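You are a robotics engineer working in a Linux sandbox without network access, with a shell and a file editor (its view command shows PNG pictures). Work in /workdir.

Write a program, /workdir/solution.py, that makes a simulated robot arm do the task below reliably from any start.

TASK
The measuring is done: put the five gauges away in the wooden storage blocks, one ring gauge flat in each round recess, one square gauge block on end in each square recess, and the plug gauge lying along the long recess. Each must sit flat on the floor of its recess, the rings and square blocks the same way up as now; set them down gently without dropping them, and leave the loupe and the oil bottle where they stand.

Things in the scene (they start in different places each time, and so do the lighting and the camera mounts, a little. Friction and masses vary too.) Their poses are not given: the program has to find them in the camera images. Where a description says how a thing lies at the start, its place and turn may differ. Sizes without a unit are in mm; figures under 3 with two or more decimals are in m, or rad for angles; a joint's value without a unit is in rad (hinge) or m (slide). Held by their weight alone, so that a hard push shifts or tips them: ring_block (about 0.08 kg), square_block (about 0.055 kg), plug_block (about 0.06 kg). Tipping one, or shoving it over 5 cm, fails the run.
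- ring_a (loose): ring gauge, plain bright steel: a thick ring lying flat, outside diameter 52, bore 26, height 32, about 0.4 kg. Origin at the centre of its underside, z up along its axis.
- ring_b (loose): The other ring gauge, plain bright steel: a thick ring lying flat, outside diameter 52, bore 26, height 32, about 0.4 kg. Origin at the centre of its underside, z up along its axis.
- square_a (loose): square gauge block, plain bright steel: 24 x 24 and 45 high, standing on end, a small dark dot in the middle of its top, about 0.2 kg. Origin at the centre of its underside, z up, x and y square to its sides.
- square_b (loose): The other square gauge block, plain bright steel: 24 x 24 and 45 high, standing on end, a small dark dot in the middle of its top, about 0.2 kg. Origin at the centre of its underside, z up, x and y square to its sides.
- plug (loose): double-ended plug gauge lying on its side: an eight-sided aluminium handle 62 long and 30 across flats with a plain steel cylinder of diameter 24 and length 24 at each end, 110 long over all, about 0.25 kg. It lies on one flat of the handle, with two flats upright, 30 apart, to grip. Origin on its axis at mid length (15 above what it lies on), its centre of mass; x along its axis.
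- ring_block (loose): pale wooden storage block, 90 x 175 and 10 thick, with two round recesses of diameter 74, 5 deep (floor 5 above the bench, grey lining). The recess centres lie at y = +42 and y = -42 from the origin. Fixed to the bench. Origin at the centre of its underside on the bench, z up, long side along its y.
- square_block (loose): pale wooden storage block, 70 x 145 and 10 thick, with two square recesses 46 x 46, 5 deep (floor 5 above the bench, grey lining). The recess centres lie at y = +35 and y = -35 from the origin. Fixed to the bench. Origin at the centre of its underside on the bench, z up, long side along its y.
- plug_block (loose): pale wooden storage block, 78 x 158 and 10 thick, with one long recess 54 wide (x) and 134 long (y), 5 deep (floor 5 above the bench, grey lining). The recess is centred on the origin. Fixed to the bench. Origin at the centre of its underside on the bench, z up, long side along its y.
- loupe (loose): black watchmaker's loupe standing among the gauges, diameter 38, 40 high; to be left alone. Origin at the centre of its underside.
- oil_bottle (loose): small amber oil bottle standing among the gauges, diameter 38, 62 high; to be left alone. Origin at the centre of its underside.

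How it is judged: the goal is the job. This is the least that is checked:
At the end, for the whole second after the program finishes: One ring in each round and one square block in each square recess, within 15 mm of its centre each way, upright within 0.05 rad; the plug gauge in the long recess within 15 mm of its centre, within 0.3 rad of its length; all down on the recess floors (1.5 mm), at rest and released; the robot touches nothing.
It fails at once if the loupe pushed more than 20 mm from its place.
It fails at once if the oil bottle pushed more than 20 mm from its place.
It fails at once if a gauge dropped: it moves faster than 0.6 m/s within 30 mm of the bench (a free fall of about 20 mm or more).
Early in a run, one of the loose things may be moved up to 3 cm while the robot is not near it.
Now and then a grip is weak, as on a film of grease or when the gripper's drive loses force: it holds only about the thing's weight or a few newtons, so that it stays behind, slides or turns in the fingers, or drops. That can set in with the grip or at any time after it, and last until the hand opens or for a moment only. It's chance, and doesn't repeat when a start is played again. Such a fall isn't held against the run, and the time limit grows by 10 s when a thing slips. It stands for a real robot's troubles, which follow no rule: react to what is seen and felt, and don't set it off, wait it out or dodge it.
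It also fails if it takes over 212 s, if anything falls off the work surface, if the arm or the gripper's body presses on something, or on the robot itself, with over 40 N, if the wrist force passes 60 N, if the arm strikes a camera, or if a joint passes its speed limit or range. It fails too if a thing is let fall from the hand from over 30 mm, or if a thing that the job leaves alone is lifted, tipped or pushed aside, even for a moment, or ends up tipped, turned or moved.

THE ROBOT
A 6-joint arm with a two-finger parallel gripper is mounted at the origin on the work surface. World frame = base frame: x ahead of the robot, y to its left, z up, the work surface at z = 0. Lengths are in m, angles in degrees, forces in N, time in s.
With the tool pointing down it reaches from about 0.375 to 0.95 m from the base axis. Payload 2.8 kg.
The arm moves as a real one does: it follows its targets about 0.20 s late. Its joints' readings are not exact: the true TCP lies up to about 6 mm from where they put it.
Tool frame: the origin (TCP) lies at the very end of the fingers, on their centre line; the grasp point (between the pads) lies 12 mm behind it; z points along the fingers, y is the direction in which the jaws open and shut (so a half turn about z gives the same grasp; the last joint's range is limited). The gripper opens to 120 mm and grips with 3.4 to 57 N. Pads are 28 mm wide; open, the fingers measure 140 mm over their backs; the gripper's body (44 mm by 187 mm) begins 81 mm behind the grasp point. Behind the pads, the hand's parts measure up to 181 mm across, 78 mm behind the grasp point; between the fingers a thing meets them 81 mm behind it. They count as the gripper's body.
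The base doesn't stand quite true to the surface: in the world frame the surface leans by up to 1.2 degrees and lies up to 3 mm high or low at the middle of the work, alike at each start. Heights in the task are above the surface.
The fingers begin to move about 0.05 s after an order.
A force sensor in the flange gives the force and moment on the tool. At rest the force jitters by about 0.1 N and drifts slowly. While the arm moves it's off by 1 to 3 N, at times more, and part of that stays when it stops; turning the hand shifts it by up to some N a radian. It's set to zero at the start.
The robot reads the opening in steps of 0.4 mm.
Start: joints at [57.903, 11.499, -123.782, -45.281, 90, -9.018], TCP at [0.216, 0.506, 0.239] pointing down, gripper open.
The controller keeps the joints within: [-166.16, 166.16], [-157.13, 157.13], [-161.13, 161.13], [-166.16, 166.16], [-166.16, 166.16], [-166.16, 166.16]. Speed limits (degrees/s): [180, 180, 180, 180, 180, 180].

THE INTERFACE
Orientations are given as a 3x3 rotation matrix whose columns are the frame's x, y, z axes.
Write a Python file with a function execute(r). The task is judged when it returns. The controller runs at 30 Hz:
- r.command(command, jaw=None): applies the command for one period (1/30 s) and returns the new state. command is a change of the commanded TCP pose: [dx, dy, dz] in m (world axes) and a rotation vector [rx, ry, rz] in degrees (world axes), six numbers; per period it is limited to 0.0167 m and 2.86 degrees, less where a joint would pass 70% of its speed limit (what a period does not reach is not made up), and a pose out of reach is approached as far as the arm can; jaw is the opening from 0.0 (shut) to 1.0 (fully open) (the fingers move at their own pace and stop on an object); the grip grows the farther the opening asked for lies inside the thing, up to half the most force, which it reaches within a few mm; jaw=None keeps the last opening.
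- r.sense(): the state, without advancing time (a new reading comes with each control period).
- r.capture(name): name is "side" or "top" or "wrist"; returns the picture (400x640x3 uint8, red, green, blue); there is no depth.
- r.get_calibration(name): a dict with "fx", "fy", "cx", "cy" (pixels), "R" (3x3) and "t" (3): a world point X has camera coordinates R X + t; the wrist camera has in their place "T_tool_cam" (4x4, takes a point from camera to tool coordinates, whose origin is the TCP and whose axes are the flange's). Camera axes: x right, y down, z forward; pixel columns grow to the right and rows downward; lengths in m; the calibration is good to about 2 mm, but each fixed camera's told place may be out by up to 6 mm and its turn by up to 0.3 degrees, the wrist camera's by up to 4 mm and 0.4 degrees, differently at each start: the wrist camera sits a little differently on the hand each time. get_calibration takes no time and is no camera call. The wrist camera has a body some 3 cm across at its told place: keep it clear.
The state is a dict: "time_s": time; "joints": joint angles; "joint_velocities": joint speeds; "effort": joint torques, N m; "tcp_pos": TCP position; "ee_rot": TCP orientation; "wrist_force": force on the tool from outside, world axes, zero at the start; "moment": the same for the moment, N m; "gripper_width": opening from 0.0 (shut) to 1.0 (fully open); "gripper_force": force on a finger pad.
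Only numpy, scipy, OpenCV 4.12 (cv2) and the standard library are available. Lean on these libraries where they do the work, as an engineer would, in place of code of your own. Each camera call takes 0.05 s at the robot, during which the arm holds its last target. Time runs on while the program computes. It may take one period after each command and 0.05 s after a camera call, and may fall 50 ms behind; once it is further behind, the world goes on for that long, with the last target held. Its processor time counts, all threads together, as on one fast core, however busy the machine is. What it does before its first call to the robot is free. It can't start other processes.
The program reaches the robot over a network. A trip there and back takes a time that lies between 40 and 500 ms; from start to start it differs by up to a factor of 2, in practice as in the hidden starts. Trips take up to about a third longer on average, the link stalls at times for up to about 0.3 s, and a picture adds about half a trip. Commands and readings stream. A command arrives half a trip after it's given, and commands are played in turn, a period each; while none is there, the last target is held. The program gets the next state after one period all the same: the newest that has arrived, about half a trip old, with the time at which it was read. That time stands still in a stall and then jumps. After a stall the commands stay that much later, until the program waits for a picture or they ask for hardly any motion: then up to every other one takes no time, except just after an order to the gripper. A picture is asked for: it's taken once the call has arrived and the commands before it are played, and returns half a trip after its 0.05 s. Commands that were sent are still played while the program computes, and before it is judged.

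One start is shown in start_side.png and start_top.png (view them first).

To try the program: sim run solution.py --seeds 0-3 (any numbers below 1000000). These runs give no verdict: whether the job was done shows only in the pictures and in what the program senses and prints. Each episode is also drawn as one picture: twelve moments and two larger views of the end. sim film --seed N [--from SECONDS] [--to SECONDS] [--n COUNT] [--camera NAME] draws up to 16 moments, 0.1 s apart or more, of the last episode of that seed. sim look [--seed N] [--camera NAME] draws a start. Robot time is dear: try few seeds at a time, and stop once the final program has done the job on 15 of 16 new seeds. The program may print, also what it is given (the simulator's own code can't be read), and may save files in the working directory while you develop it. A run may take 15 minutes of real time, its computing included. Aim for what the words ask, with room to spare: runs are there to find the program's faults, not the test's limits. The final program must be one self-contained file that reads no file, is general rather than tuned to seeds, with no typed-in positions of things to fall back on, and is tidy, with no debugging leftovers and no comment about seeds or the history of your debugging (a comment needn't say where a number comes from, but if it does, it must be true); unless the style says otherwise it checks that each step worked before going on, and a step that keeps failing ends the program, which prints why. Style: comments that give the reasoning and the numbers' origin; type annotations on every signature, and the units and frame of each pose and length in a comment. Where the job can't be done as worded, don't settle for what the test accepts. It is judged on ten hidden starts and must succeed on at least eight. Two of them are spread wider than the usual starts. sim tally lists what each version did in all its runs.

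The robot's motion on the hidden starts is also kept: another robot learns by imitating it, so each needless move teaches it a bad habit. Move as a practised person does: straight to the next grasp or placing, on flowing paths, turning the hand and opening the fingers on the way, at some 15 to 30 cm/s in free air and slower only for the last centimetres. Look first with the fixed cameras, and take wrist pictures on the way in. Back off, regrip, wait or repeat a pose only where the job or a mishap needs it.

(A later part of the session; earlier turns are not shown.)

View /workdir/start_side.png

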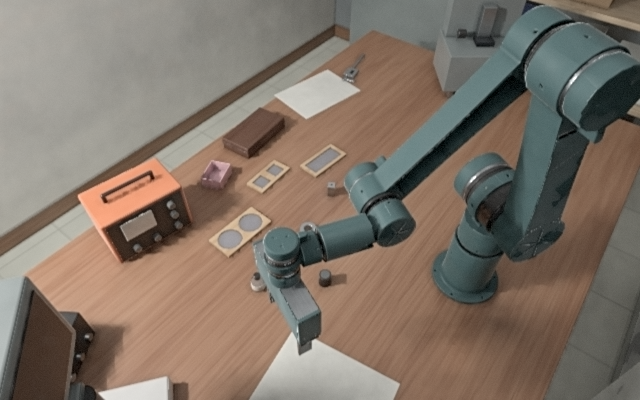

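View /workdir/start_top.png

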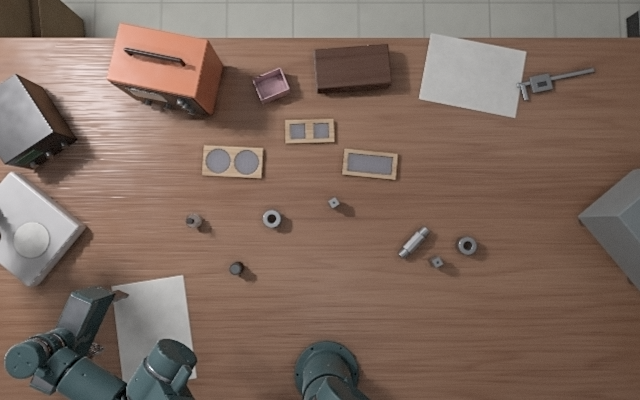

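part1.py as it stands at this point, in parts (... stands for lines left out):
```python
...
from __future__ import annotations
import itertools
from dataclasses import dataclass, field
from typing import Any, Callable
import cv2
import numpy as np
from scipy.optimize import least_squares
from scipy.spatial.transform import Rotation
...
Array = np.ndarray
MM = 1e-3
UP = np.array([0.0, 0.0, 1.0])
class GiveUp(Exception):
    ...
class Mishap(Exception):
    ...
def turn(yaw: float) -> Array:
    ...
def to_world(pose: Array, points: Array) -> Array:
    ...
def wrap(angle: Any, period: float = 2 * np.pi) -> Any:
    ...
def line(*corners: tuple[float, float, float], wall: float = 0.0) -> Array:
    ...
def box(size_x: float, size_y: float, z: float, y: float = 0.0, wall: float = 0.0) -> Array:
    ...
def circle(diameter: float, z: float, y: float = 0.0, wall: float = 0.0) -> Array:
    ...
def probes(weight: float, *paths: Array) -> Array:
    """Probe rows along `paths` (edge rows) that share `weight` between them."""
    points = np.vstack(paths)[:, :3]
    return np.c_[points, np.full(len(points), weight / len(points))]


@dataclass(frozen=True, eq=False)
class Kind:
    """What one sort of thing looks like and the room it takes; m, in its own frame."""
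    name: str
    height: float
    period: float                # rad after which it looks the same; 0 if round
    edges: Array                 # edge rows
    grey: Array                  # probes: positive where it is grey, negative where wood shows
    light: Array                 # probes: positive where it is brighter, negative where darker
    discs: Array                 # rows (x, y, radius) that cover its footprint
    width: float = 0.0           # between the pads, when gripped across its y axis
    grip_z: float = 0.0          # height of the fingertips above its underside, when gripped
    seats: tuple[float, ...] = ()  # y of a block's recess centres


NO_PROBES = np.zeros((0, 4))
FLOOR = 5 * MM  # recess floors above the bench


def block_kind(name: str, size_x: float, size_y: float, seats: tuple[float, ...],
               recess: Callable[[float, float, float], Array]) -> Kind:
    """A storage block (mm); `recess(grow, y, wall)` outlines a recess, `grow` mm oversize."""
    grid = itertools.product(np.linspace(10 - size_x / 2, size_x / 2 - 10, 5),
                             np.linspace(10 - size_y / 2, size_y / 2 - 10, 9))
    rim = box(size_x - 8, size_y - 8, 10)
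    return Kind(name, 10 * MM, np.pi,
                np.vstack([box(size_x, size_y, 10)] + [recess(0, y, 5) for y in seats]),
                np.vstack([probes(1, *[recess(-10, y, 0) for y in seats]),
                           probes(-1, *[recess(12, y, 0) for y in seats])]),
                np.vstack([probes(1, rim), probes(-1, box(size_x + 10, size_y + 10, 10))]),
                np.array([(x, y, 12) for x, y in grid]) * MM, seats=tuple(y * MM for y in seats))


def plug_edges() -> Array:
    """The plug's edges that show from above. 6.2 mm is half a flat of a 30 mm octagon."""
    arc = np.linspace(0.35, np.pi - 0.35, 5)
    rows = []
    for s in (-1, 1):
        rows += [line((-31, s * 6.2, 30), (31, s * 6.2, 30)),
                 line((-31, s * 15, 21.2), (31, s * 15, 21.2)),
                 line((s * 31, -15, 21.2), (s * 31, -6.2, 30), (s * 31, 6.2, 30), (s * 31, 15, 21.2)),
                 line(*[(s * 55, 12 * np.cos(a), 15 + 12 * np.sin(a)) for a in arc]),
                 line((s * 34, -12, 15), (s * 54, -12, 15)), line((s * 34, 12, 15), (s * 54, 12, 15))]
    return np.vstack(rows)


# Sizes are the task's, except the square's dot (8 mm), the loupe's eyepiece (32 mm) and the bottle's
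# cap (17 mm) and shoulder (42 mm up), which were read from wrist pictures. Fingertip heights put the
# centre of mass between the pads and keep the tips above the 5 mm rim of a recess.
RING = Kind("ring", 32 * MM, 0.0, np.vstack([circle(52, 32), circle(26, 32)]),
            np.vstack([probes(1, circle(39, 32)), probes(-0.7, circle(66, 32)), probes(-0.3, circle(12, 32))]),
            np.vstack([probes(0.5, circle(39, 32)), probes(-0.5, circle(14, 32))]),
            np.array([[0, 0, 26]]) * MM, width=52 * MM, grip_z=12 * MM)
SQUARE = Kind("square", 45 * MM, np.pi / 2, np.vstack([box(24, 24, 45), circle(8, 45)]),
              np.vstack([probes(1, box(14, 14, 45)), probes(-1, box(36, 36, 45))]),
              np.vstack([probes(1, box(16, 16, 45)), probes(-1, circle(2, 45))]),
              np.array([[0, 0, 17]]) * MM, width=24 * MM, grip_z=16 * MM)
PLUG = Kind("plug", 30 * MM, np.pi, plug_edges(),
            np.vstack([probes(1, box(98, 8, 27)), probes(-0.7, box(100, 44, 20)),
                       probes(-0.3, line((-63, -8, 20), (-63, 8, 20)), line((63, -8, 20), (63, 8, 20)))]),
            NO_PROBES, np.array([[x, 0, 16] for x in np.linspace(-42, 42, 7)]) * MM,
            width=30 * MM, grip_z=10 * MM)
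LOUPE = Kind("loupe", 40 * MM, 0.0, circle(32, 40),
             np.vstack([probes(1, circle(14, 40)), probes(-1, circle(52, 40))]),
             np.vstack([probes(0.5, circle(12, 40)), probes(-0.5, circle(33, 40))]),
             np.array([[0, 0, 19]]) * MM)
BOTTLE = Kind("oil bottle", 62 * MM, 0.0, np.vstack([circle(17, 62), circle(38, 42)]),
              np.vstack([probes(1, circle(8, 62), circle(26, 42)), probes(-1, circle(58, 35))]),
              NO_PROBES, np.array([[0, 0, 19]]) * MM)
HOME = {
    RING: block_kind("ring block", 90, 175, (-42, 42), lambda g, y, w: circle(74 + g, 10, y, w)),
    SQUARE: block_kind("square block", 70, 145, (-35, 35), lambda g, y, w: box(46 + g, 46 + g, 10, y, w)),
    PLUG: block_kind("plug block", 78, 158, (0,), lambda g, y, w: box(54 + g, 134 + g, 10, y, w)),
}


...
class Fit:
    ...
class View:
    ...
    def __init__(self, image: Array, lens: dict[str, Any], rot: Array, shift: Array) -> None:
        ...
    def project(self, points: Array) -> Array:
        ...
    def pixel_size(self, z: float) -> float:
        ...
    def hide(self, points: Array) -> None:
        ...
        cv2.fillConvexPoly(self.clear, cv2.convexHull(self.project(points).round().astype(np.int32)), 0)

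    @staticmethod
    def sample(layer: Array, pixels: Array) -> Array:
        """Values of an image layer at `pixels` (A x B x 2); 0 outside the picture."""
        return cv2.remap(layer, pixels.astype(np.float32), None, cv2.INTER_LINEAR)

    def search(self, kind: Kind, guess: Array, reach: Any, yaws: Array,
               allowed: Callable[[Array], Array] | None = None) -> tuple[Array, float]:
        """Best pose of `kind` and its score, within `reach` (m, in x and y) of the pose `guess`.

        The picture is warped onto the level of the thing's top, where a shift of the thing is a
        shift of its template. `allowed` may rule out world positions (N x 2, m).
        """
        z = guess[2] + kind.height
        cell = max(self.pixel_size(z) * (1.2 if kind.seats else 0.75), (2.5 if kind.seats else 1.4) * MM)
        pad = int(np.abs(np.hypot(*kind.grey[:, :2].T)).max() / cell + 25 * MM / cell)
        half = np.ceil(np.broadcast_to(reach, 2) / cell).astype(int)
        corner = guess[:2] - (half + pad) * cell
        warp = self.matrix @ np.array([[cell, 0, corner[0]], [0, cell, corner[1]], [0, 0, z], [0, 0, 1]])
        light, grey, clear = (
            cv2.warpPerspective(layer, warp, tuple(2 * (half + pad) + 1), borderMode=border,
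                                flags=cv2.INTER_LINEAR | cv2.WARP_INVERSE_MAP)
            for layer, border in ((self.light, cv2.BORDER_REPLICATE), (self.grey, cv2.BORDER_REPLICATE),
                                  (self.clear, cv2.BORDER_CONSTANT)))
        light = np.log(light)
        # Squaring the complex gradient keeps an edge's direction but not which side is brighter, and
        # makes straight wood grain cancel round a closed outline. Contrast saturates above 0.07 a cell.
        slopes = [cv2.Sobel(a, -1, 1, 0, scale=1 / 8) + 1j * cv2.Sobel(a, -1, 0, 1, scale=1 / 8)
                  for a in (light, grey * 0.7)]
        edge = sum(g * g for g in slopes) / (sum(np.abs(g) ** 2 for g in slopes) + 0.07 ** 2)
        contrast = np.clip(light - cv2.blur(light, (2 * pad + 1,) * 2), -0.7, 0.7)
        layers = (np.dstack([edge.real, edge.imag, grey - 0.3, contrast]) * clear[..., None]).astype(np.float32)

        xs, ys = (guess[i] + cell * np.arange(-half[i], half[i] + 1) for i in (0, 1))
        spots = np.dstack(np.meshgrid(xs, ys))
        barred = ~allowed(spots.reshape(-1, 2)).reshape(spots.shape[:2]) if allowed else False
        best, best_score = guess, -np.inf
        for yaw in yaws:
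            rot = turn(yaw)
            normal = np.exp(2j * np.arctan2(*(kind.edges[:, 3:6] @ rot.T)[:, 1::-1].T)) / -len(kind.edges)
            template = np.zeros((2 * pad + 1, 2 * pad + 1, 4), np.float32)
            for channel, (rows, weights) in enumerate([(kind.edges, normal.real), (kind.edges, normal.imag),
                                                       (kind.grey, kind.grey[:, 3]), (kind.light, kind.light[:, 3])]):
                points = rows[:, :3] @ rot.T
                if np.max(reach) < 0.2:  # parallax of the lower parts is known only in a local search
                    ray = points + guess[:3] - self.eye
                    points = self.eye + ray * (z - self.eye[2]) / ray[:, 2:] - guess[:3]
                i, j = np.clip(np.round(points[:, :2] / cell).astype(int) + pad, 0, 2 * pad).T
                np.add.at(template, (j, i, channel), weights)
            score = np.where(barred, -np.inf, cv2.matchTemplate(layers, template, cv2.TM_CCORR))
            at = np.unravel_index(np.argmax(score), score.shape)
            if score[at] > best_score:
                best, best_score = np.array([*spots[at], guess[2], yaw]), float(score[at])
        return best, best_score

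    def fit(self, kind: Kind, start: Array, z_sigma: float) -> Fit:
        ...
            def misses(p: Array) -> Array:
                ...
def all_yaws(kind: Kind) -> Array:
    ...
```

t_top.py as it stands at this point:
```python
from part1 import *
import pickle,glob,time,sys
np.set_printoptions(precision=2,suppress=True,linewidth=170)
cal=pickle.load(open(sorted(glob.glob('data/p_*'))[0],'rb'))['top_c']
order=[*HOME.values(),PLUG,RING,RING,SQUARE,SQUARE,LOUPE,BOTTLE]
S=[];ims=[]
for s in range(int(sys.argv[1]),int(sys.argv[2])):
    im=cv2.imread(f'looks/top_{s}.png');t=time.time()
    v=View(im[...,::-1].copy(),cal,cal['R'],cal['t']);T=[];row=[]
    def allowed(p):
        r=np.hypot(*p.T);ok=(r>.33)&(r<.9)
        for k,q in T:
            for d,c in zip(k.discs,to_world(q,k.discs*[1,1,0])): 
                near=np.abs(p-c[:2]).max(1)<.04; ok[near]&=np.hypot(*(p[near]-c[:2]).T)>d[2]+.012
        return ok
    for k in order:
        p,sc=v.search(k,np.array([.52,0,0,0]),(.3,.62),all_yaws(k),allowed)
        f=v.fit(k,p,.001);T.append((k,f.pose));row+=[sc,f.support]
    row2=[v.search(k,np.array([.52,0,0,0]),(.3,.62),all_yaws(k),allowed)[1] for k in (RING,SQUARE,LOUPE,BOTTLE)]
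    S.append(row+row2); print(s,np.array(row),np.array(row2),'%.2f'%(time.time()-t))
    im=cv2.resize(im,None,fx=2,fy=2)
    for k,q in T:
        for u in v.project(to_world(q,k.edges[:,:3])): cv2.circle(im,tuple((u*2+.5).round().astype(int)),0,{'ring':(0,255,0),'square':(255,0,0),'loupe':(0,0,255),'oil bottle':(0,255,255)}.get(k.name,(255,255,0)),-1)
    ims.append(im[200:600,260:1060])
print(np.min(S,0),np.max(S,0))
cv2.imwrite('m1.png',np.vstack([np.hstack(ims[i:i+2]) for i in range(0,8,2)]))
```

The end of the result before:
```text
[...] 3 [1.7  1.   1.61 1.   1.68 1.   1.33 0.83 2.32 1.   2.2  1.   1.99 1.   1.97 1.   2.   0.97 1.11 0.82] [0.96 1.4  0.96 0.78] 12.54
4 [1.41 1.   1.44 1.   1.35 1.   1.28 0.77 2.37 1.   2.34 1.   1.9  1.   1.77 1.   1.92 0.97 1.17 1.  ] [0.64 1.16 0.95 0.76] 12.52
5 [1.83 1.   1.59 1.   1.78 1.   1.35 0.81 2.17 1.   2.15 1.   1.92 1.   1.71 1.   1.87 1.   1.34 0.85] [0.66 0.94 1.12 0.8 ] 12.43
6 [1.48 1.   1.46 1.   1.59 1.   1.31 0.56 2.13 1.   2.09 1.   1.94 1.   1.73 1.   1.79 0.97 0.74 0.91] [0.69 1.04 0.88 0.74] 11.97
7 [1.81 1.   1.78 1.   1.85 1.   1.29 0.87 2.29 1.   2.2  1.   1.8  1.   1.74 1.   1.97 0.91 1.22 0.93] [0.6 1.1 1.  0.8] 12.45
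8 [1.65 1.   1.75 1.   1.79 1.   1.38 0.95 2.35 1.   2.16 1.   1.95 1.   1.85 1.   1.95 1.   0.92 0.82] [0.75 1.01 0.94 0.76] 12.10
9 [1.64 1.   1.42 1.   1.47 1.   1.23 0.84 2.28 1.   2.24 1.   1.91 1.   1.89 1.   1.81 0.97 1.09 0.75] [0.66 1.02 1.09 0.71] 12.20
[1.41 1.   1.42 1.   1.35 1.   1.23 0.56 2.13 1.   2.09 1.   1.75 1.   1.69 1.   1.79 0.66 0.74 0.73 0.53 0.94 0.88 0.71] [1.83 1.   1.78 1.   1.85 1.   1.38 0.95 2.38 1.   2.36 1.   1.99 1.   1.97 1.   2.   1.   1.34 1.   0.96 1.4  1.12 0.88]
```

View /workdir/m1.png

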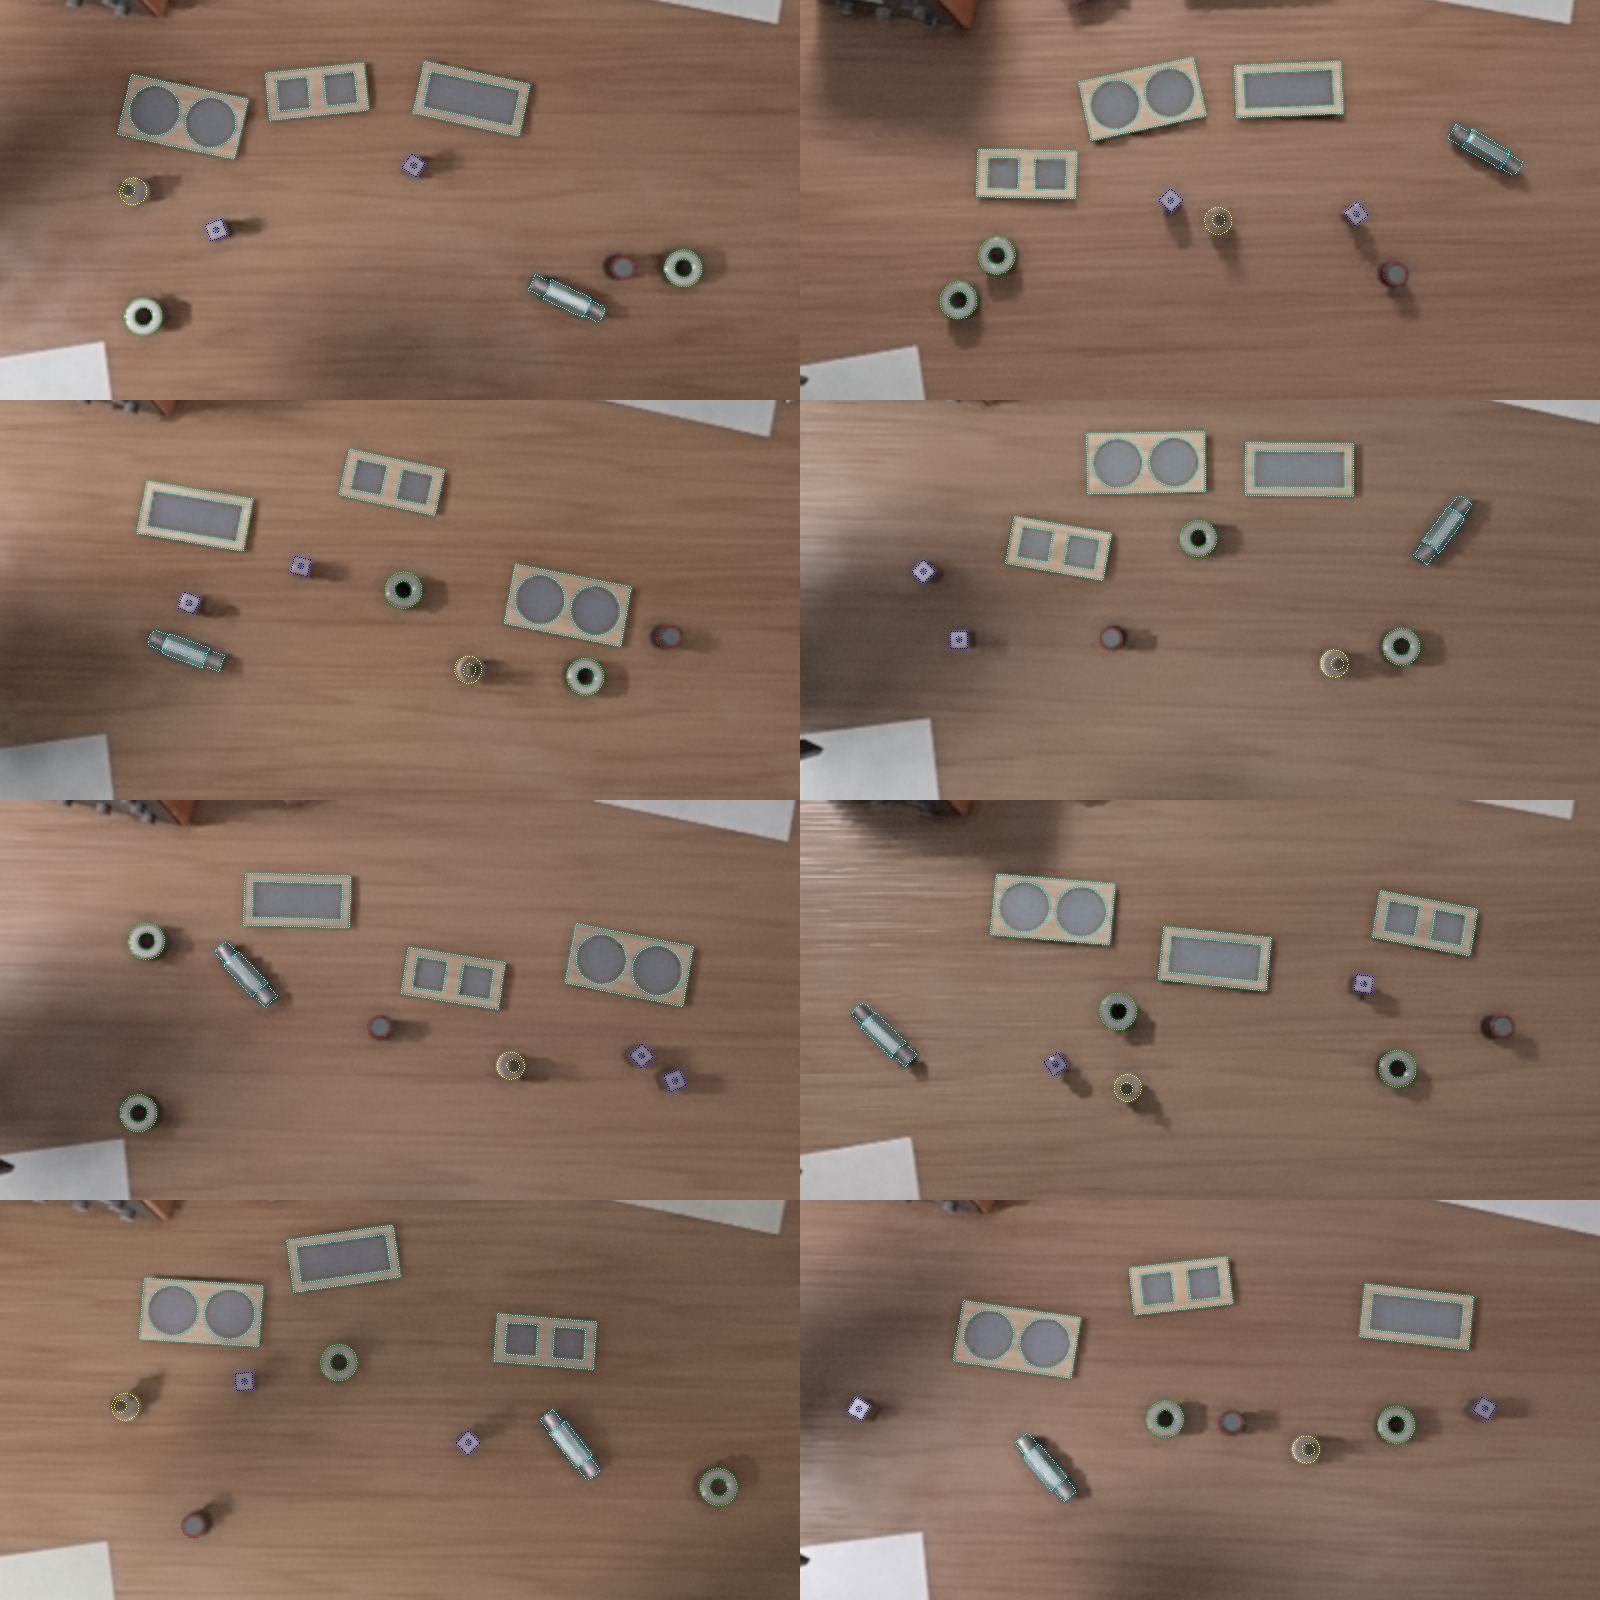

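```bash
cd /workdir; python3 - <<'E'
s=open('part1.py').read()
a=s.index("    def search(");b=s.index("    def fit(")
s=s[:a]+'''    def blobs(self, z: float) -> Array:
        """Rows (x, y, length, breadth, heading) of the grey patches, taken to lie at height `z` (world).

        Three thresholds are tried: the amber bottle is only half grey, and close neighbours run
        together at the lowest.
        """
        to_plane = np.linalg.inv(self.matrix @ np.array([[1, 0, 0], [0, 1, 0], [0, 0, z], [0, 0, 1]]))
        grey, rows = cv2.GaussianBlur(self.grey, (0, 0), 1.0), []
        for level in (0.35, 0.5, 0.7):
            for contour in cv2.findContours(np.uint8(grey > level), cv2.RETR_LIST, cv2.CHAIN_APPROX_NONE)[0]:
                if len(contour) >= 10:
                    outline = cv2.perspectiveTransform(contour.astype(np.float32), to_plane)
                    (x, y), (a, b), degrees = cv2.minAreaRect(outline / MM)
                    rows.append([x * MM, y * MM, max(a, b) * MM, min(a, b) * MM, np.radians(degrees + 90 * (a < b))])
        return np.array(rows).reshape(-1, 5)

    def search(self, kind: Kind, guess: Array, reach: float, yaws: Array,
               taken: Array = np.zeros((0, 3))) -> tuple[Array, float]:
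        """Best pose of `kind` within `reach` (m, in x and y) of the pose `guess`, and its score.

        The picture is warped onto the level of the thing's top, where a shift of the thing is a
        shift of its template. Its centre is kept out of the discs `taken` (world x, y, radius).
        """
        z = guess[2] + kind.height
        cell = max(0.7 * self.pixel_size(z), (2.5 if kind.seats else 1.4) * MM)
        pad = int((np.hypot(*kind.discs[:, :2].T).max() + kind.discs[0, 2] + 25 * MM) / cell)
        half = int(np.ceil(reach / cell))
        corner = guess[:2] - (half + pad) * cell
        warp = self.matrix @ np.array([[cell, 0, corner[0]], [0, cell, corner[1]], [0, 0, z], [0, 0, 1]])
        light, grey, clear = (cv2.warpPerspective(layer, warp, (2 * (half + pad) + 1,) * 2, None,
                                                  cv2.INTER_LINEAR | cv2.WARP_INVERSE_MAP, cv2.BORDER_REPLICATE)
                              for layer in (self.light, self.grey, self.clear))
        light = np.log(light)
        # Squaring the complex gradient keeps an edge's direction but not which side is brighter, and
        # makes straight wood grain cancel round a closed outline. Contrast saturates above 0.07 a cell.
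        slopes = [cv2.Sobel(a, -1, 1, 0, scale=1 / 8) + 1j * cv2.Sobel(a, -1, 0, 1, scale=1 / 8)
                  for a in (light, grey * 0.7)]
        edge = sum(g * g for g in slopes) / (sum(np.abs(g) ** 2 for g in slopes) + 0.07 ** 2)
        contrast = np.clip(light - cv2.blur(light, (2 * pad + 1,) * 2), -0.7, 0.7)
        layers = (np.array([edge.real, edge.imag, grey - 0.3, contrast]) * clear).astype(np.float32)
        shifted = np.lib.stride_tricks.sliding_window_view(layers, (2 * half + 1,) * 2, axis=(1, 2))

        offsets = cell * np.arange(-half, half + 1)
        spots = guess[:2] + np.dstack(np.meshgrid(offsets, offsets))
        barred = np.zeros(spots.shape[:2], bool)
        for x, y, radius in taken[np.abs(taken[:, :2] - guess[:2]).max(1) < reach + taken[:, 2]]:
            barred |= np.hypot(spots[..., 0] - x, spots[..., 1] - y) < radius
        edges = kind.edges[::1 + len(kind.edges) // 100]
        parts = [edges, edges, kind.grey, kind.light]
        points = np.vstack([part[:, :3] for part in parts])
        layer = np.repeat(np.arange(4), [len(part) for part in parts])
        best, best_score = guess, -np.inf
        for yaw in yaws:
            normal = -np.exp(2j * (np.arctan2(edges[:, 4], edges[:, 3]) + yaw)) / len(edges)
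            weights = np.r_[normal.real, normal.imag, kind.grey[:, 3], kind.light[:, 3]].astype(np.float32)
            ray = to_world(np.r_[guess[:3], yaw], points) - self.eye
            flat = (self.eye + ray * (z - self.eye[2]) / ray[:, 2:] - guess[:3])[:, :2]
            i, j = np.clip(np.round(flat / cell).astype(int) + pad, 0, 2 * pad).T
            score = np.where(barred, -np.inf, np.einsum("k,kab->ab", weights, shifted[layer, j, i]))
            at = np.unravel_index(np.argmax(score), score.shape)
            if score[at] > best_score:
                best, best_score = np.array([*spots[at], guess[2], yaw]), float(score[at])
        return best, best_score

'''+s[b:]
s=s.replace('''    discs: Array                 # rows (x, y, radius) that cover its footprint
''','''    discs: Array                 # rows (x, y, radius) that cover its footprint
    patch: tuple[float, float]   # length and breadth of its grey patch from above (of a block, one recess)
''')
s=s.replace('''seats: tuple[float, ...],
               recess''','''seats: tuple[float, ...], patch: tuple[float, float],
               recess''').replace("for x, y in grid]) * MM, seats","for x, y in grid]) * MM, (patch[0] * MM, patch[1] * MM),\n                seats")
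s=s.replace("26]]) * MM, width","26]]) * MM, (52 * MM, 52 * MM), width").replace("17]]) * MM, width","17]]) * MM, (24 * MM, 24 * MM), width").replace("            width=30","            (110 * MM, 30 * MM), width=30")
s=s.replace("             np.array([[0, 0, 19]]) * MM)","             np.array([[0, 0, 19]]) * MM, (28 * MM, 28 * MM))").replace("NO_PROBES, np.array([[0, 0, 19]]) * MM)","NO_PROBES, np.array([[0, 0, 19]]) * MM, (36 * MM, 34 * MM))")
s=s.replace("(-42, 42), ","(-42, 42), (70, 70), ").replace("(-35, 35), ","(-35, 35), (46, 46), ").replace("(0,), ","(0,), (134, 54), ")
s+='''

def candidates(view: View, kind: Kind, blobs: Array, bench_z: float) -> list[Array]:
    """Poses within the arm's reach at which `blobs` (as View.blobs gives them) could be a `kind`."""
    radius = np.hypot(blobs[:, 0], blobs[:, 1])
    alike = blobs[(np.abs(blobs[:, 2:4] - kind.patch).max(1) < 14 * MM) & (radius > 0.3) & (radius < 0.95)]
    if len(kind.seats) == 2:
        spacing = kind.seats[1] - kind.seats[0]
        spots = [(*(a + b) / 2, np.arctan2(*(b - a)[::-1])) for a, b in itertools.combinations(alike[:, :2], 2)
                 if abs(np.linalg.norm(b - a) - spacing) < 8 * MM]
    else:
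        spots = alike[:, [0, 1, 4]]
    poses: list[Array] = []
    for x, y, heading in spots:
        if all(np.hypot(x - p[0], y - p[1]) > 6 * MM for p in poses):
            # A block's long side is its y axis.
            poses.append(np.array([x, y, bench_z, heading - np.pi / 2 * bool(kind.seats)]))
    return poses
'''
open('part1.py','w').write(s)
s=open('t_top.py').read()
a=s.index("    def allowed");b=s.index("    S.append")
s=s[:a]+'''    B=v.blobs(.03);row2=[]
    for k,n in order:
        taken=np.vstack([np.zeros((0,3))]+[np.c_[to_world(q,kk.discs*[1,1,0])[:,:2],kk.discs[:,2]+.012] for kk,q in T])
        C=[c for c in candidates(v,k,B,0) if not (np.hypot(*(taken[:,:2]-c[:2]).T)<taken[:,2]).any()]
        R=sorted([v.search(k,c,.01,all_yaws(k) if k is SQUARE else c[3:]) for c in C],key=lambda r:-r[1])
        got=[]
        for p,sc in R:
            if all(np.hypot(*(p-q)[:2])>.03 for q,_ in got): got.append((p,sc))
        assert len(got)>=n,(s,k.name)
        for p,sc in got[:n]:
            f=v.fit(k,p,.001);T.append((k,f.pose));row+=[sc]
        row2.append(got[n-1][1]-(got[n][1] if len(got)>n else 0))
'''+s[b:].replace("print(s,np","s<3 and print(s,np").replace("print(np.min(S,0),np.max(S,0))","print(np.min(S,0),np.argmin(S,0),np.max(S,0),sep='\\n')")
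s=s.replace("order=[*HOME.values(),PLUG,RING,RING,SQUARE,SQUARE,LOUPE,BOTTLE]","order=[*[(k,1) for k in HOME.values()],(PLUG,1),(RING,2),(SQUARE,2),(LOUPE,1),(BOTTLE,1)]")
open('t_top.py','w').write(s)
E
python3 t_top.py 0 100
cat > t_w.py <<'E'
from part1 import *
import pickle,time
np.set_printoptions(precision=2,suppress=True,linewidth=170)
log,pics=pickle.load(open('data/q.pkl','rb'))
cal=pics[0]['cal'];v=View(pics[0]['im'],cal,cal['R'],cal['t']);B=v.blobs(.03);T=[]
for k,n in [*[(k,1) for k in HOME.values()],(PLUG,1),(RING,2),(SQUARE,2),(LOUPE,1),(BOTTLE,1)]:
    R=sorted([v.search(k,c,.01,all_yaws(k) if k is SQUARE else c[3:]) for c in candidates(v,k,B,0)],key=lambda r:-r[1])
    for p,sc in R:
        if n and all(np.hypot(*(p-q)[:2])>.04 for _,q in T): T.append((k,v.fit(k,p,.001).pose));n-=1
out={};ims=[]
for p in pics:
    if p['tag'] not in('still','pre','open'):continue
    s=p['after'];Tc=p['cal']['T_tool_cam'];R=s['ee_rot']@Tc[:3,:3];C=s['tcp_pos']+s['ee_rot']@Tc[:3,3]
    t=time.time();v=View(p['im'],p['cal'],R.T,-R.T@C);tv=time.time()-t
    w=s['gripper_width']*.06
    for sg in(-1,1): v.hide(np.array(list(itertools.product((-.018,.018),(sg*(w-.003),sg*(w+.015)),(.003,-.09))))@s['ee_rot'].T+s['tcp_pos'])
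    v.clear[305:]=0
    im=cv2.resize(p['im'][...,::-1],None,fx=1.5,fy=1.5)
    for i,(k,q) in enumerate(T):
        u=v.project(q[None,:3])[0]
        if not(20<u[0]<620 and 10<u[1]<300):continue
        t=time.time();g,sc=v.search(k,q,.042,all_yaws(k) if k is SQUARE else q[3]+np.radians([-6,0,6]) if k.period else [0]);t1=time.time()
        f=v.fit(k,g,.01);t2=time.time()
        out.setdefault(i,[]).append((u,f.pose*[1000,1000,1000,57.3],'sc %.2f sup %.2f seen %.2f sig %.1f  %.0f %.0f %.0fms'%(sc,f.support,f.seen,f.z_sigma*1000,tv*1000,(t1-t)*1000,(t2-t1)*1000)))
        for u in v.project(to_world(f.pose,k.edges[:,:3])): cv2.circle(im,tuple((u*1.5+.25).round().astype(int)),0,(0,255,0),-1)
    ims.append(im[:470])
for i,(k,q) in enumerate(T):
    print(k.name,q*[1000,1000,1000,57.3])
    for o in out.get(i,[]):print('   ',*o)
cv2.imwrite('m1.png',np.vstack([np.hstack([ims[a],ims[b]]) for a,b in((0,3),(5,7),(9,4))]))
E
python3 t_w.py
```

View /workdir/m1.png

```text
0 [1.72 1.67 1.68 1.37 2.38 2.35 1.74 1.68 1.92 1.11] [1.72 1.67 1.68 1.37 2.35 0.42 0.99 0.89] 0.08
1 [1.62 1.66 1.5  1.28 2.25 2.21 1.68 1.64 1.88 1.09] [1.62 1.66 1.51 0.66 2.11 0.48 0.87 0.89] 0.08
2 [1.58 1.52 1.7  1.36 2.25 2.13 1.76 1.66 1.82 1.02] [1.58 1.52 1.7  1.36 2.   0.53 0.76 0.71] 0.08
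[1.37 1.32 1.27 1.14 1.86 1.54 1.48 1.38 1.35 0.01 1.37 0.89 0.91 0.4  1.5  0.2  0.35 0.01]
[15 39  4 97 79 79 34 79 71 67 15 58 85 68 69 79 84 67]
[1.91 1.84 1.88 1.41 2.5  2.35 2.08 1.94 2.13 1.35 1.91 1.84 1.88 1.41 2.35 0.82 1.5  1.35]
ring block [614.26 309.09   2.32 -12.5 ]
    [404.77 108.21] [605.04 301.94  -1.52 -12.12] sc 2.05 sup 0.92 seen 1.00 sig 0.3  3 2 7ms
    [335.92 216.92] [605.01 302.16  -0.72 -12.  ] sc 1.71 sup 0.91 seen 0.78 sig 0.4  2 2 7ms
    [128.79 180.52] [604.16 301.84   0.83 -12.05] sc 1.90 sup 0.95 seen 0.78 sig 0.4  2 2 8ms
square block [ 649.95  112.76    1.26 -174.39]
    [616.11 135.14] [ 642.1   106.46   -2.34 -174.18] sc 1.19 sup 0.81 seen 0.57 sig 0.9  3 2 8ms
    [530.03 238.58] [ 642.3   107.07   -1.61 -174.01] sc 1.98 sup 0.85 seen 1.00 sig 0.5  2 2 7ms
    [530.18  26.95] [ 640.89  106.88   -2.54 -174.22] sc 1.78 sup 0.90 seen 0.74 sig 0.5  2 2 7ms
    [335.43 203.94] [ 641.06  107.27   -1.23 -173.99] sc 1.78 sup 0.95 seen 0.81 sig 0.5  2 2 6ms
    [177.08  29.81] [ 639.39  107.88   -0.76 -174.32] sc 1.94 sup 0.90 seen 0.80 sig 0.4  2 2 7ms
    [ 66.26 113.88] [ 639.72  107.18   -0.42 -174.1 ] sc 1.85 sup 0.85 seen 0.79 sig 0.6  2 2 6ms
plug block [ 637.78 -114.15    1.12  -12.82]
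    [536.29 275.12] [ 629.7  -119.16   -2.68  -12.33] sc 1.46 sup 0.89 seen 0.68 sig 0.8  2 2 7ms
    [420.79 125.51] [ 628.19 -117.93   -3.03  -12.42] sc 2.07 sup 1.00 seen 1.00 sig 0.3  2 2 7ms
    [303.22 197.44] [ 628.73 -118.28   -2.01  -12.45] sc 1.93 sup 0.81 seen 0.82 sig 0.6  2 2 7ms
plug [ 346.68 -244.69   -0.22   64.8 ]
    [299.8 197.4] [ 336.93 -247.19   -1.94   66.13] sc 1.47 sup 0.95 seen 0.98 sig 1.0  2 3 6ms
    [211.4  216.11] [ 339.3  -248.31   -1.57   71.07] sc 0.75 sup 0.70 seen 0.53 sig 1.2  2 3 5ms
    [123.   188.38] [ 337.27 -246.78   -1.5    66.28] sc 1.30 sup 0.85 seen 0.93 sig 1.4  2 3 6ms
ring [325.92 356.98  -0.    76.22]
    [304.03 197.96] [323.96 360.88  -7.01   1.17] sc 2.34 sup 0.99 seen 1.00 sig 11.2  3 4 6ms
    [177.49 277.61] [346.92 313.58  -0.     0.  ] sc 0.12 sup 0.00 seen 0.26 sig inf  2 2 0ms
    [302.6  203.63] [324.46 361.08  -4.11  -2.51] sc 2.29 sup 0.94 seen 1.00 sig 19.1  2 2 7ms
    [297.18 230.96] [324.97 360.8   -1.68   2.  ] sc 2.25 sup 0.87 seen 1.00 sig 10.0  2 2 6ms
ring [ 388.51 -408.44   -0.     75.7 ]
    [470.31 205.48] [ 378.52 -417.01  -12.51    0.99] sc 2.19 sup 0.95 seen 1.00 sig 11.5  2 2 5ms
    [379.84 223.89] [ 377.89 -412.42   -7.87    2.85] sc 0.64 sup 1.00 seen 0.22 sig 23.4  2 1 6ms
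    [296.68 196.62] [ 378.44 -410.85   -8.27   -0.14] sc 2.48 sup 0.88 seen 1.00 sig 47.6  2 1 7ms
square [536.62 -27.43  -0.03  54.36]
    [602.73 197.29] [517.02  15.97  -0.03  15.  ] sc 0.34 sup 0.00 seen 1.00 sig inf  2 2 3ms
    [299.53 199.82] [521.9  -31.69 -15.13  54.  ] sc 2.58 sup 1.00 seen 1.00 sig 3.6  2 2 5ms
    [196.44 262.9 ] [559.02 -69.43  -0.03   0.  ] sc 0.20 sup 0.00 seen 0.55 sig inf  2 2 2ms
square [447.57 251.81  -0.02  21.06]
    [396.97 281.03] [473.33 231.83   5.8   18.24] sc 0.27 sup 0.48 seen 0.62 sig 30.8  3 2 5ms
    [452.85 107.31] [440.3  240.12  -8.33  20.56] sc 2.53 sup 0.93 seen 1.00 sig 3.8  3 2 5ms
    [305.07 200.11] [434.77 244.22  -7.34  19.89] sc 2.48 sup 0.95 seen 1.00 sig 3.6  2 2 4ms
    [463.48 106.02] [440.28 241.52  -5.64  20.01] sc 2.49 sup 0.90 seen 1.00 sig 3.0  2 2 5ms
    [516.22 101.06] [440.59 241.21  -3.41  19.49] sc 2.42 sup 0.85 seen 1.00 sig 1.4  2 2 5ms
loupe [ 388.67 -321.21   -0.    109.26]
    [387.87 179.9 ] [ 383.73 -318.48   10.43    0.75] sc 2.00 sup 1.00 seen 1.00 sig 2.4  2 1 6ms
    [296.58 199.19] [ 385.98 -323.96    9.07   -1.15] sc 2.05 sup 0.88 seen 1.00 sig 3.0  2 1 5ms
    [209.07 170.56] [ 384.73 -327.58    3.64    1.38] sc 1.98 sup 0.72 seen 1.00 sig 3.3  2 1 6ms
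oil bottle [503.22 370.65   0.1   64.14]
    [304.57 201.52] [503.74 369.47  15.26  -4.49] sc 1.37 sup 0.44 seen 1.00 sig 18.1  3 1 7ms
    [249.71 293.67] [513.02 366.59  -7.24  11.39] sc 0.42 sup 1.00 seen 0.29 sig 54.4  2 1 7ms
    [196.26 106.3 ] [495.27 363.69   1.88   3.66] sc 1.14 sup 0.73 seen 1.00 sig 12.0  2 1 6ms
    [ 56.68 262.81] [491.53 372.33 -14.71   1.25] sc 0.64 sup 0.73 seen 0.67 sig 3.9  2 1 6ms
```

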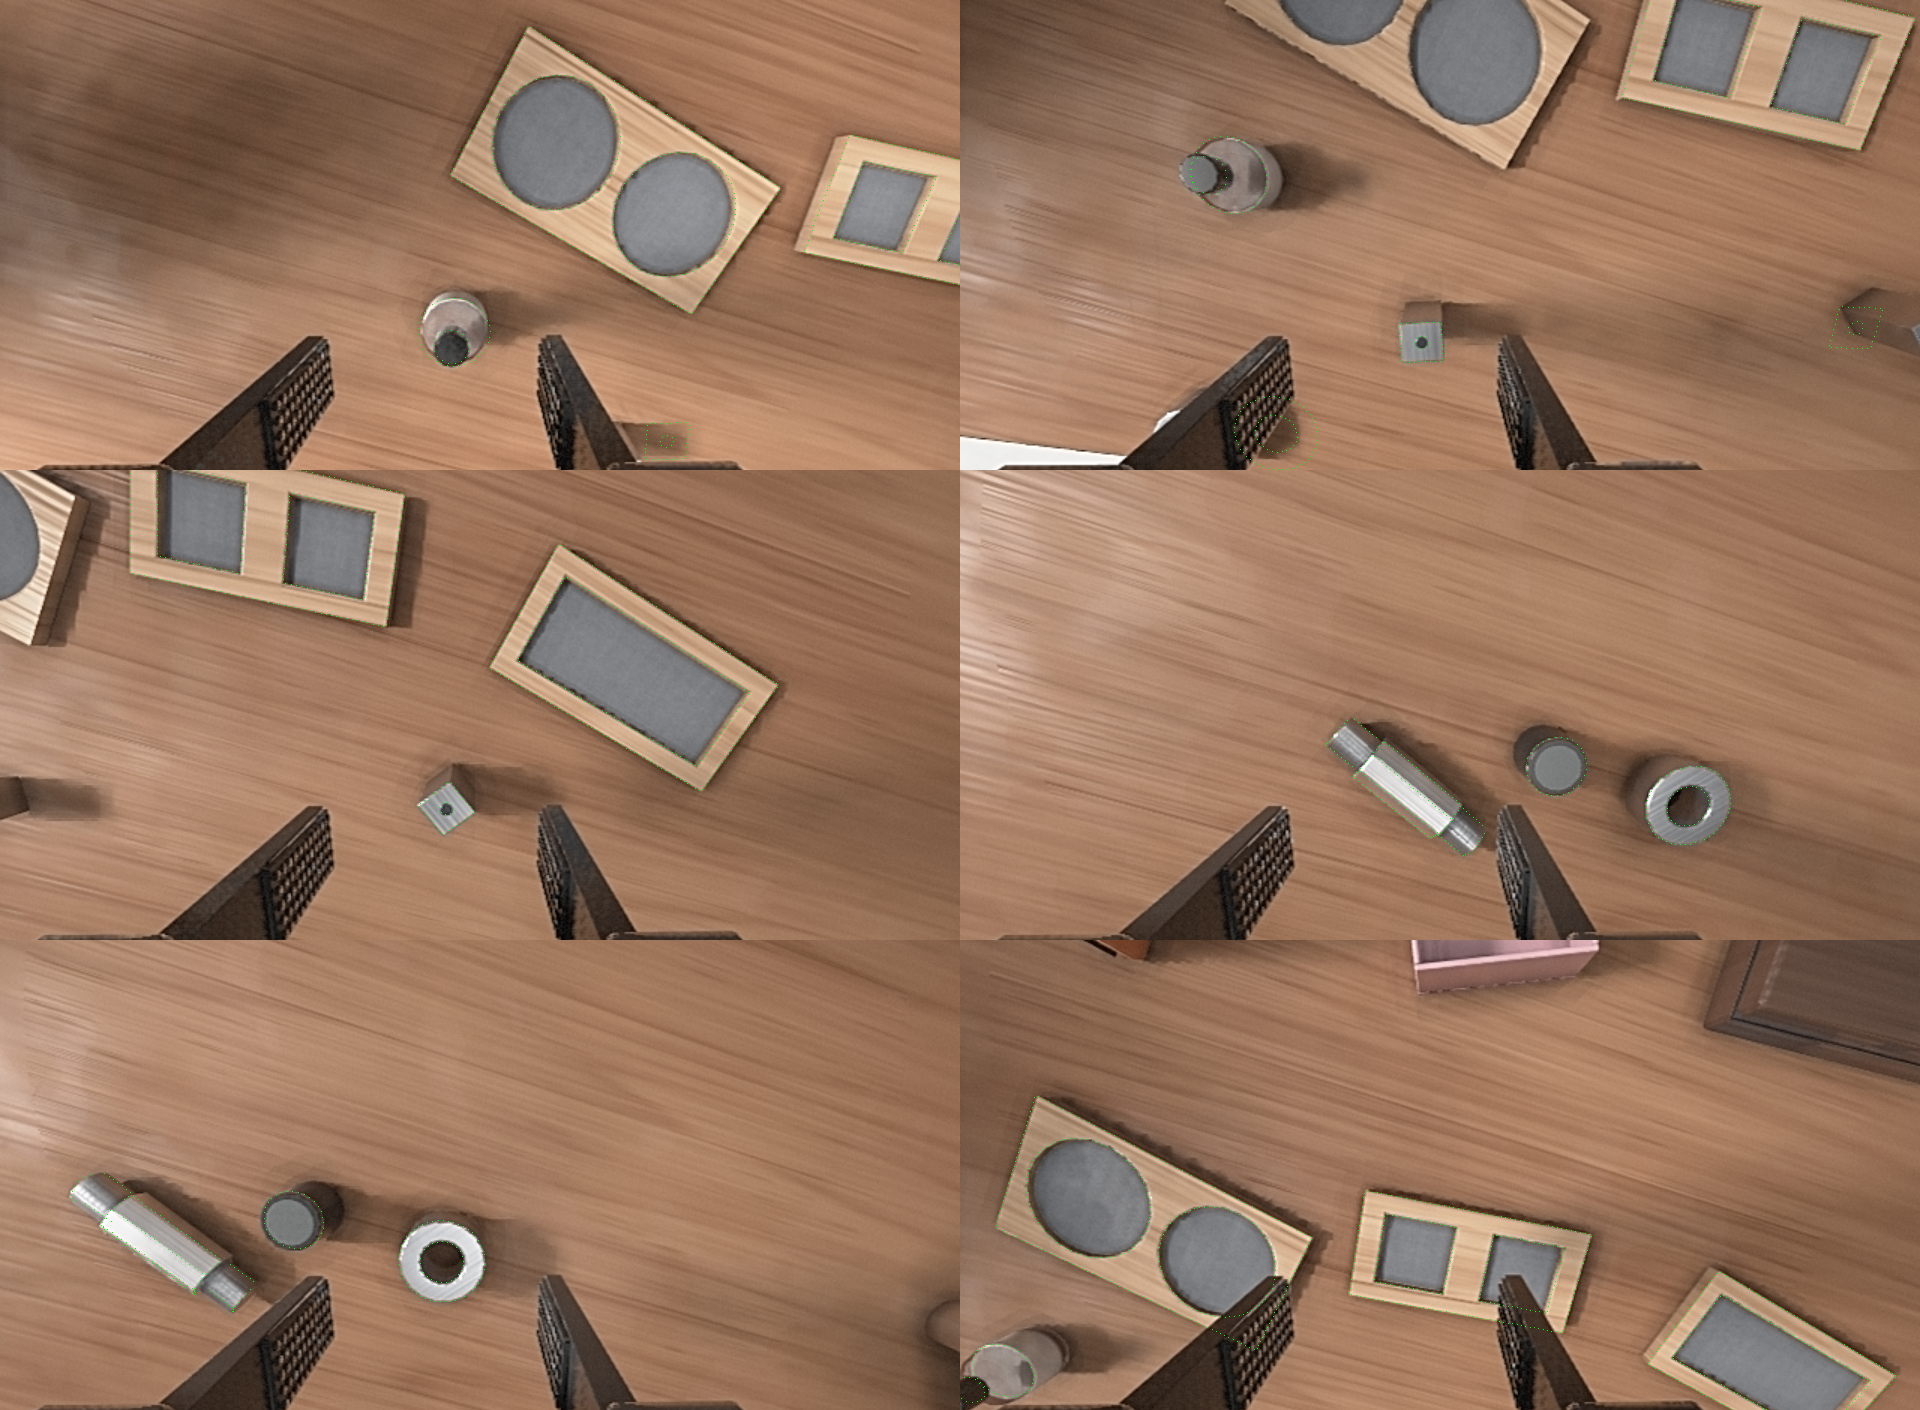

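```bash
cd /workdir; cat > t_dim.py <<'E'
exec(open('t_w.py').read().split("out={}")[0])
import dataclasses
V=[]
for p in pics:
    if p['tag'] not in('still','pre','open'):continue
    s=p['after'];Tc=p['cal']['T_tool_cam'];R=s['ee_rot']@Tc[:3,:3];C=s['tcp_pos']+s['ee_rot']@Tc[:3,3]
    V.append(View(p['im'],p['cal'],R.T,-R.T@C))
def test(i,vs,mk,vals):
    k,q=T[i];q=q.copy();q[2]=-.0012
    for j in vs:
        g,_=V[j].search(k,q,.02,all_yaws(k));g=V[j].fit(k,g,1e-5).pose;o=[]
        for d in vals:
            f=V[j].fit(dataclasses.replace(k,edges=mk(d)),g,.1);o.append('%.1f(%.2f)'%(f.pose[2]*1000,f.support))
        print(k.name,j,vals,*o)
for i,vs in((4,(1,10,11)),(5,(7,9))):
    test(i,vs,lambda d:circle(d,32),(50.5,51,51.5,52));test(i,vs,lambda d:circle(d,32),(25,26,27))
for i,vs in((6,(5,)),(7,(1,3,10,11))): test(i,vs,lambda d:box(d,d,45),(23,23.5,24));test(i,vs[-1:],lambda d:circle(d,45),(7.5,8,8.5))
test(8,(7,8,9),lambda d:circle(d,40),(31,33,35))
# bottle
k,q=T[9];q=q.copy();q[2]=-.001
res=[]
for cd in (16,18,20):
  for sz in (30,34,38,42,46):
    kk=dataclasses.replace(k,edges=np.vstack([circle(cd,62),circle(37.5,sz)]))
    F=[V[j].fit(kk,V[j].search(kk,q,.02,[0])[0],1e-5) for j in (0,3)]
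    print(cd,sz,[round(f.support,2) for f in F],[f.pose[:2]*1000 for f in F])
ims=[cv2.imread(f'looks/top_{s}.png')[90:320,110:560] for s in (67,79,97,68)]
cv2.imwrite('m1.png',cv2.resize(np.vstack([np.hstack(ims[:2]),np.hstack(ims[2:])]),None,fx=2,fy=2,interpolation=cv2.INTER_CUBIC))
E
python3 t_dim.py; sed -i 's/^print(np.min(S,0)/print(np.sort(np.array(S)[:,9])[:10],np.argsort(np.array(S)[:,9])[:10]);print(np.min(S,0)/' t_top.py; python3 t_top.py 0 100 | tail -4; python3 - <<'E'
import cv2,numpy as np
ims=[cv2.imread(f'/workdir/looks/top_{s}.png')[90:320,110:560] for s in (67,79,97,68)]
cv2.imwrite('/workdir/m2.png',cv2.resize(np.vstack([np.hstack(ims[:2]),np.hstack(ims[2:])]),None,fx=2,fy=2,interpolation=cv2.INTER_CUBIC))
E
```

View /workdir/m2.png

```text
ring 1 (50.5, 51, 51.5, 52) -2.4(1.00) -4.6(0.98) -6.7(0.96) -9.3(0.96)
ring 10 (50.5, 51, 51.5, 52) 0.1(1.00) -2.5(1.00) -4.2(1.00) -6.4(1.00)
ring 11 (50.5, 51, 51.5, 52) 1.0(1.00) -0.5(1.00) -2.1(0.92) -3.4(0.94)
ring 1 (25, 26, 27) 14.2(1.00) 5.6(1.00) -3.9(1.00)
ring 10 (25, 26, 27) 13.4(1.00) 5.3(1.00) -3.2(1.00)
ring 11 (25, 26, 27) 10.1(1.00) 4.8(1.00) -1.2(1.00)
ring 7 (50.5, 51, 51.5, 52) -6.8(1.00) -9.2(1.00) -11.1(0.98) -13.8(0.98)
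ring 9 (50.5, 51, 51.5, 52) -8.2(1.00) -10.9(1.00) -13.4(1.00) -15.5(0.96)
ring 7 (25, 26, 27) 8.2(0.96) -0.5(0.96) -9.6(0.93)
ring 9 (25, 26, 27) 12.8(1.00) 4.4(1.00) -3.8(1.00)
square 5 (23, 23.5, 24) -4.9(1.00) -9.7(1.00) -14.7(1.00)
square 5 (7.5, 8, 8.5) -1.2(0.00) -1.2(0.00) -1.2(0.00)
square 1 (23, 23.5, 24) 1.5(1.00) -3.2(1.00) -8.1(1.00)
square 3 (23, 23.5, 24) 3.3(1.00) -1.3(1.00) -6.4(1.00)
square 10 (23, 23.5, 24) 2.5(1.00) -0.8(1.00) -5.0(1.00)
square 11 (23, 23.5, 24) 2.2(0.94) -0.7(0.94) -3.6(0.94)
square 11 (7.5, 8, 8.5) -1.2(0.00) -1.2(0.00) -1.2(0.00)
loupe 7 (31, 33, 35) 4.5(0.84) -8.6(0.82) -8.6(1.00)
loupe 8 (31, 33, 35) -10.1(0.81) -6.5(1.00) -11.7(0.89)
loupe 9 (31, 33, 35) -16.7(0.77) -2.4(1.00) -15.9(0.97)
16 30 [0.56, 0.78] [array([495.8 , 367.58]), array([493.88, 369.39])]
16 34 [0.57, 0.65] [array([496.43, 368.06]), array([494.2 , 368.03])]
16 38 [0.65, 0.69] [array([497.4, 368.3]), array([494.6 , 365.68])]
16 42 [0.59, 0.65] [array([498.32, 368.59]), array([494.7 , 364.47])]
16 46 [0.65, 0.46] [array([500.22, 368.91]), array([494.15, 369.08])]
18 30 [0.71, 0.73] [array([495.57, 368.24]), array([493.79, 369.47])]
18 34 [0.62, 0.71] [array([495.63, 368.19]), array([494.1 , 367.82])]
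18 38 [0.73, 0.75] [array([496.2 , 368.47]), array([494.8 , 365.76])]
18 42 [0.52, 0.48] [array([497.84, 368.69]), array([494.76, 364.44])]
18 46 [0.57, 0.68] [array([499.95, 368.96]), array([495.35, 362.89])]
20 30 [0.66, 0.76] [array([495.68, 367.88]), array([493.88, 369.12])]
20 34 [0.6, 0.83] [array([495.99, 368.03]), array([494.14, 367.56])]
20 38 [0.6, 0.69] [array([496.66, 368.18]), array([493.89, 366.27])]
20 42 [0.64, 0.62] [array([498.39, 368.53]), array([494.4 , 364.15])]
20 46 [0.64, 0.57] [array([499.45, 368.95]), array([494.24, 367.42])]
[0.01 0.65 0.71 0.73 0.76 0.77 0.77 0.79 0.84 0.84] [67 19 21 35 41 79 34 40 70 46]
[1.37 1.32 1.27 1.14 1.86 1.54 1.48 1.38 1.35 0.01 1.37 0.89 0.91 0.4  1.5  0.2  0.35 0.01]
[15 39  4 97 79 79 34 79 71 67 15 58 85 68 69 79 84 67]
[1.91 1.84 1.88 1.41 2.5  2.35 2.08 1.94 2.13 1.35 1.91 1.84 1.88 1.41 2.35 0.82 1.5  1.35]
```

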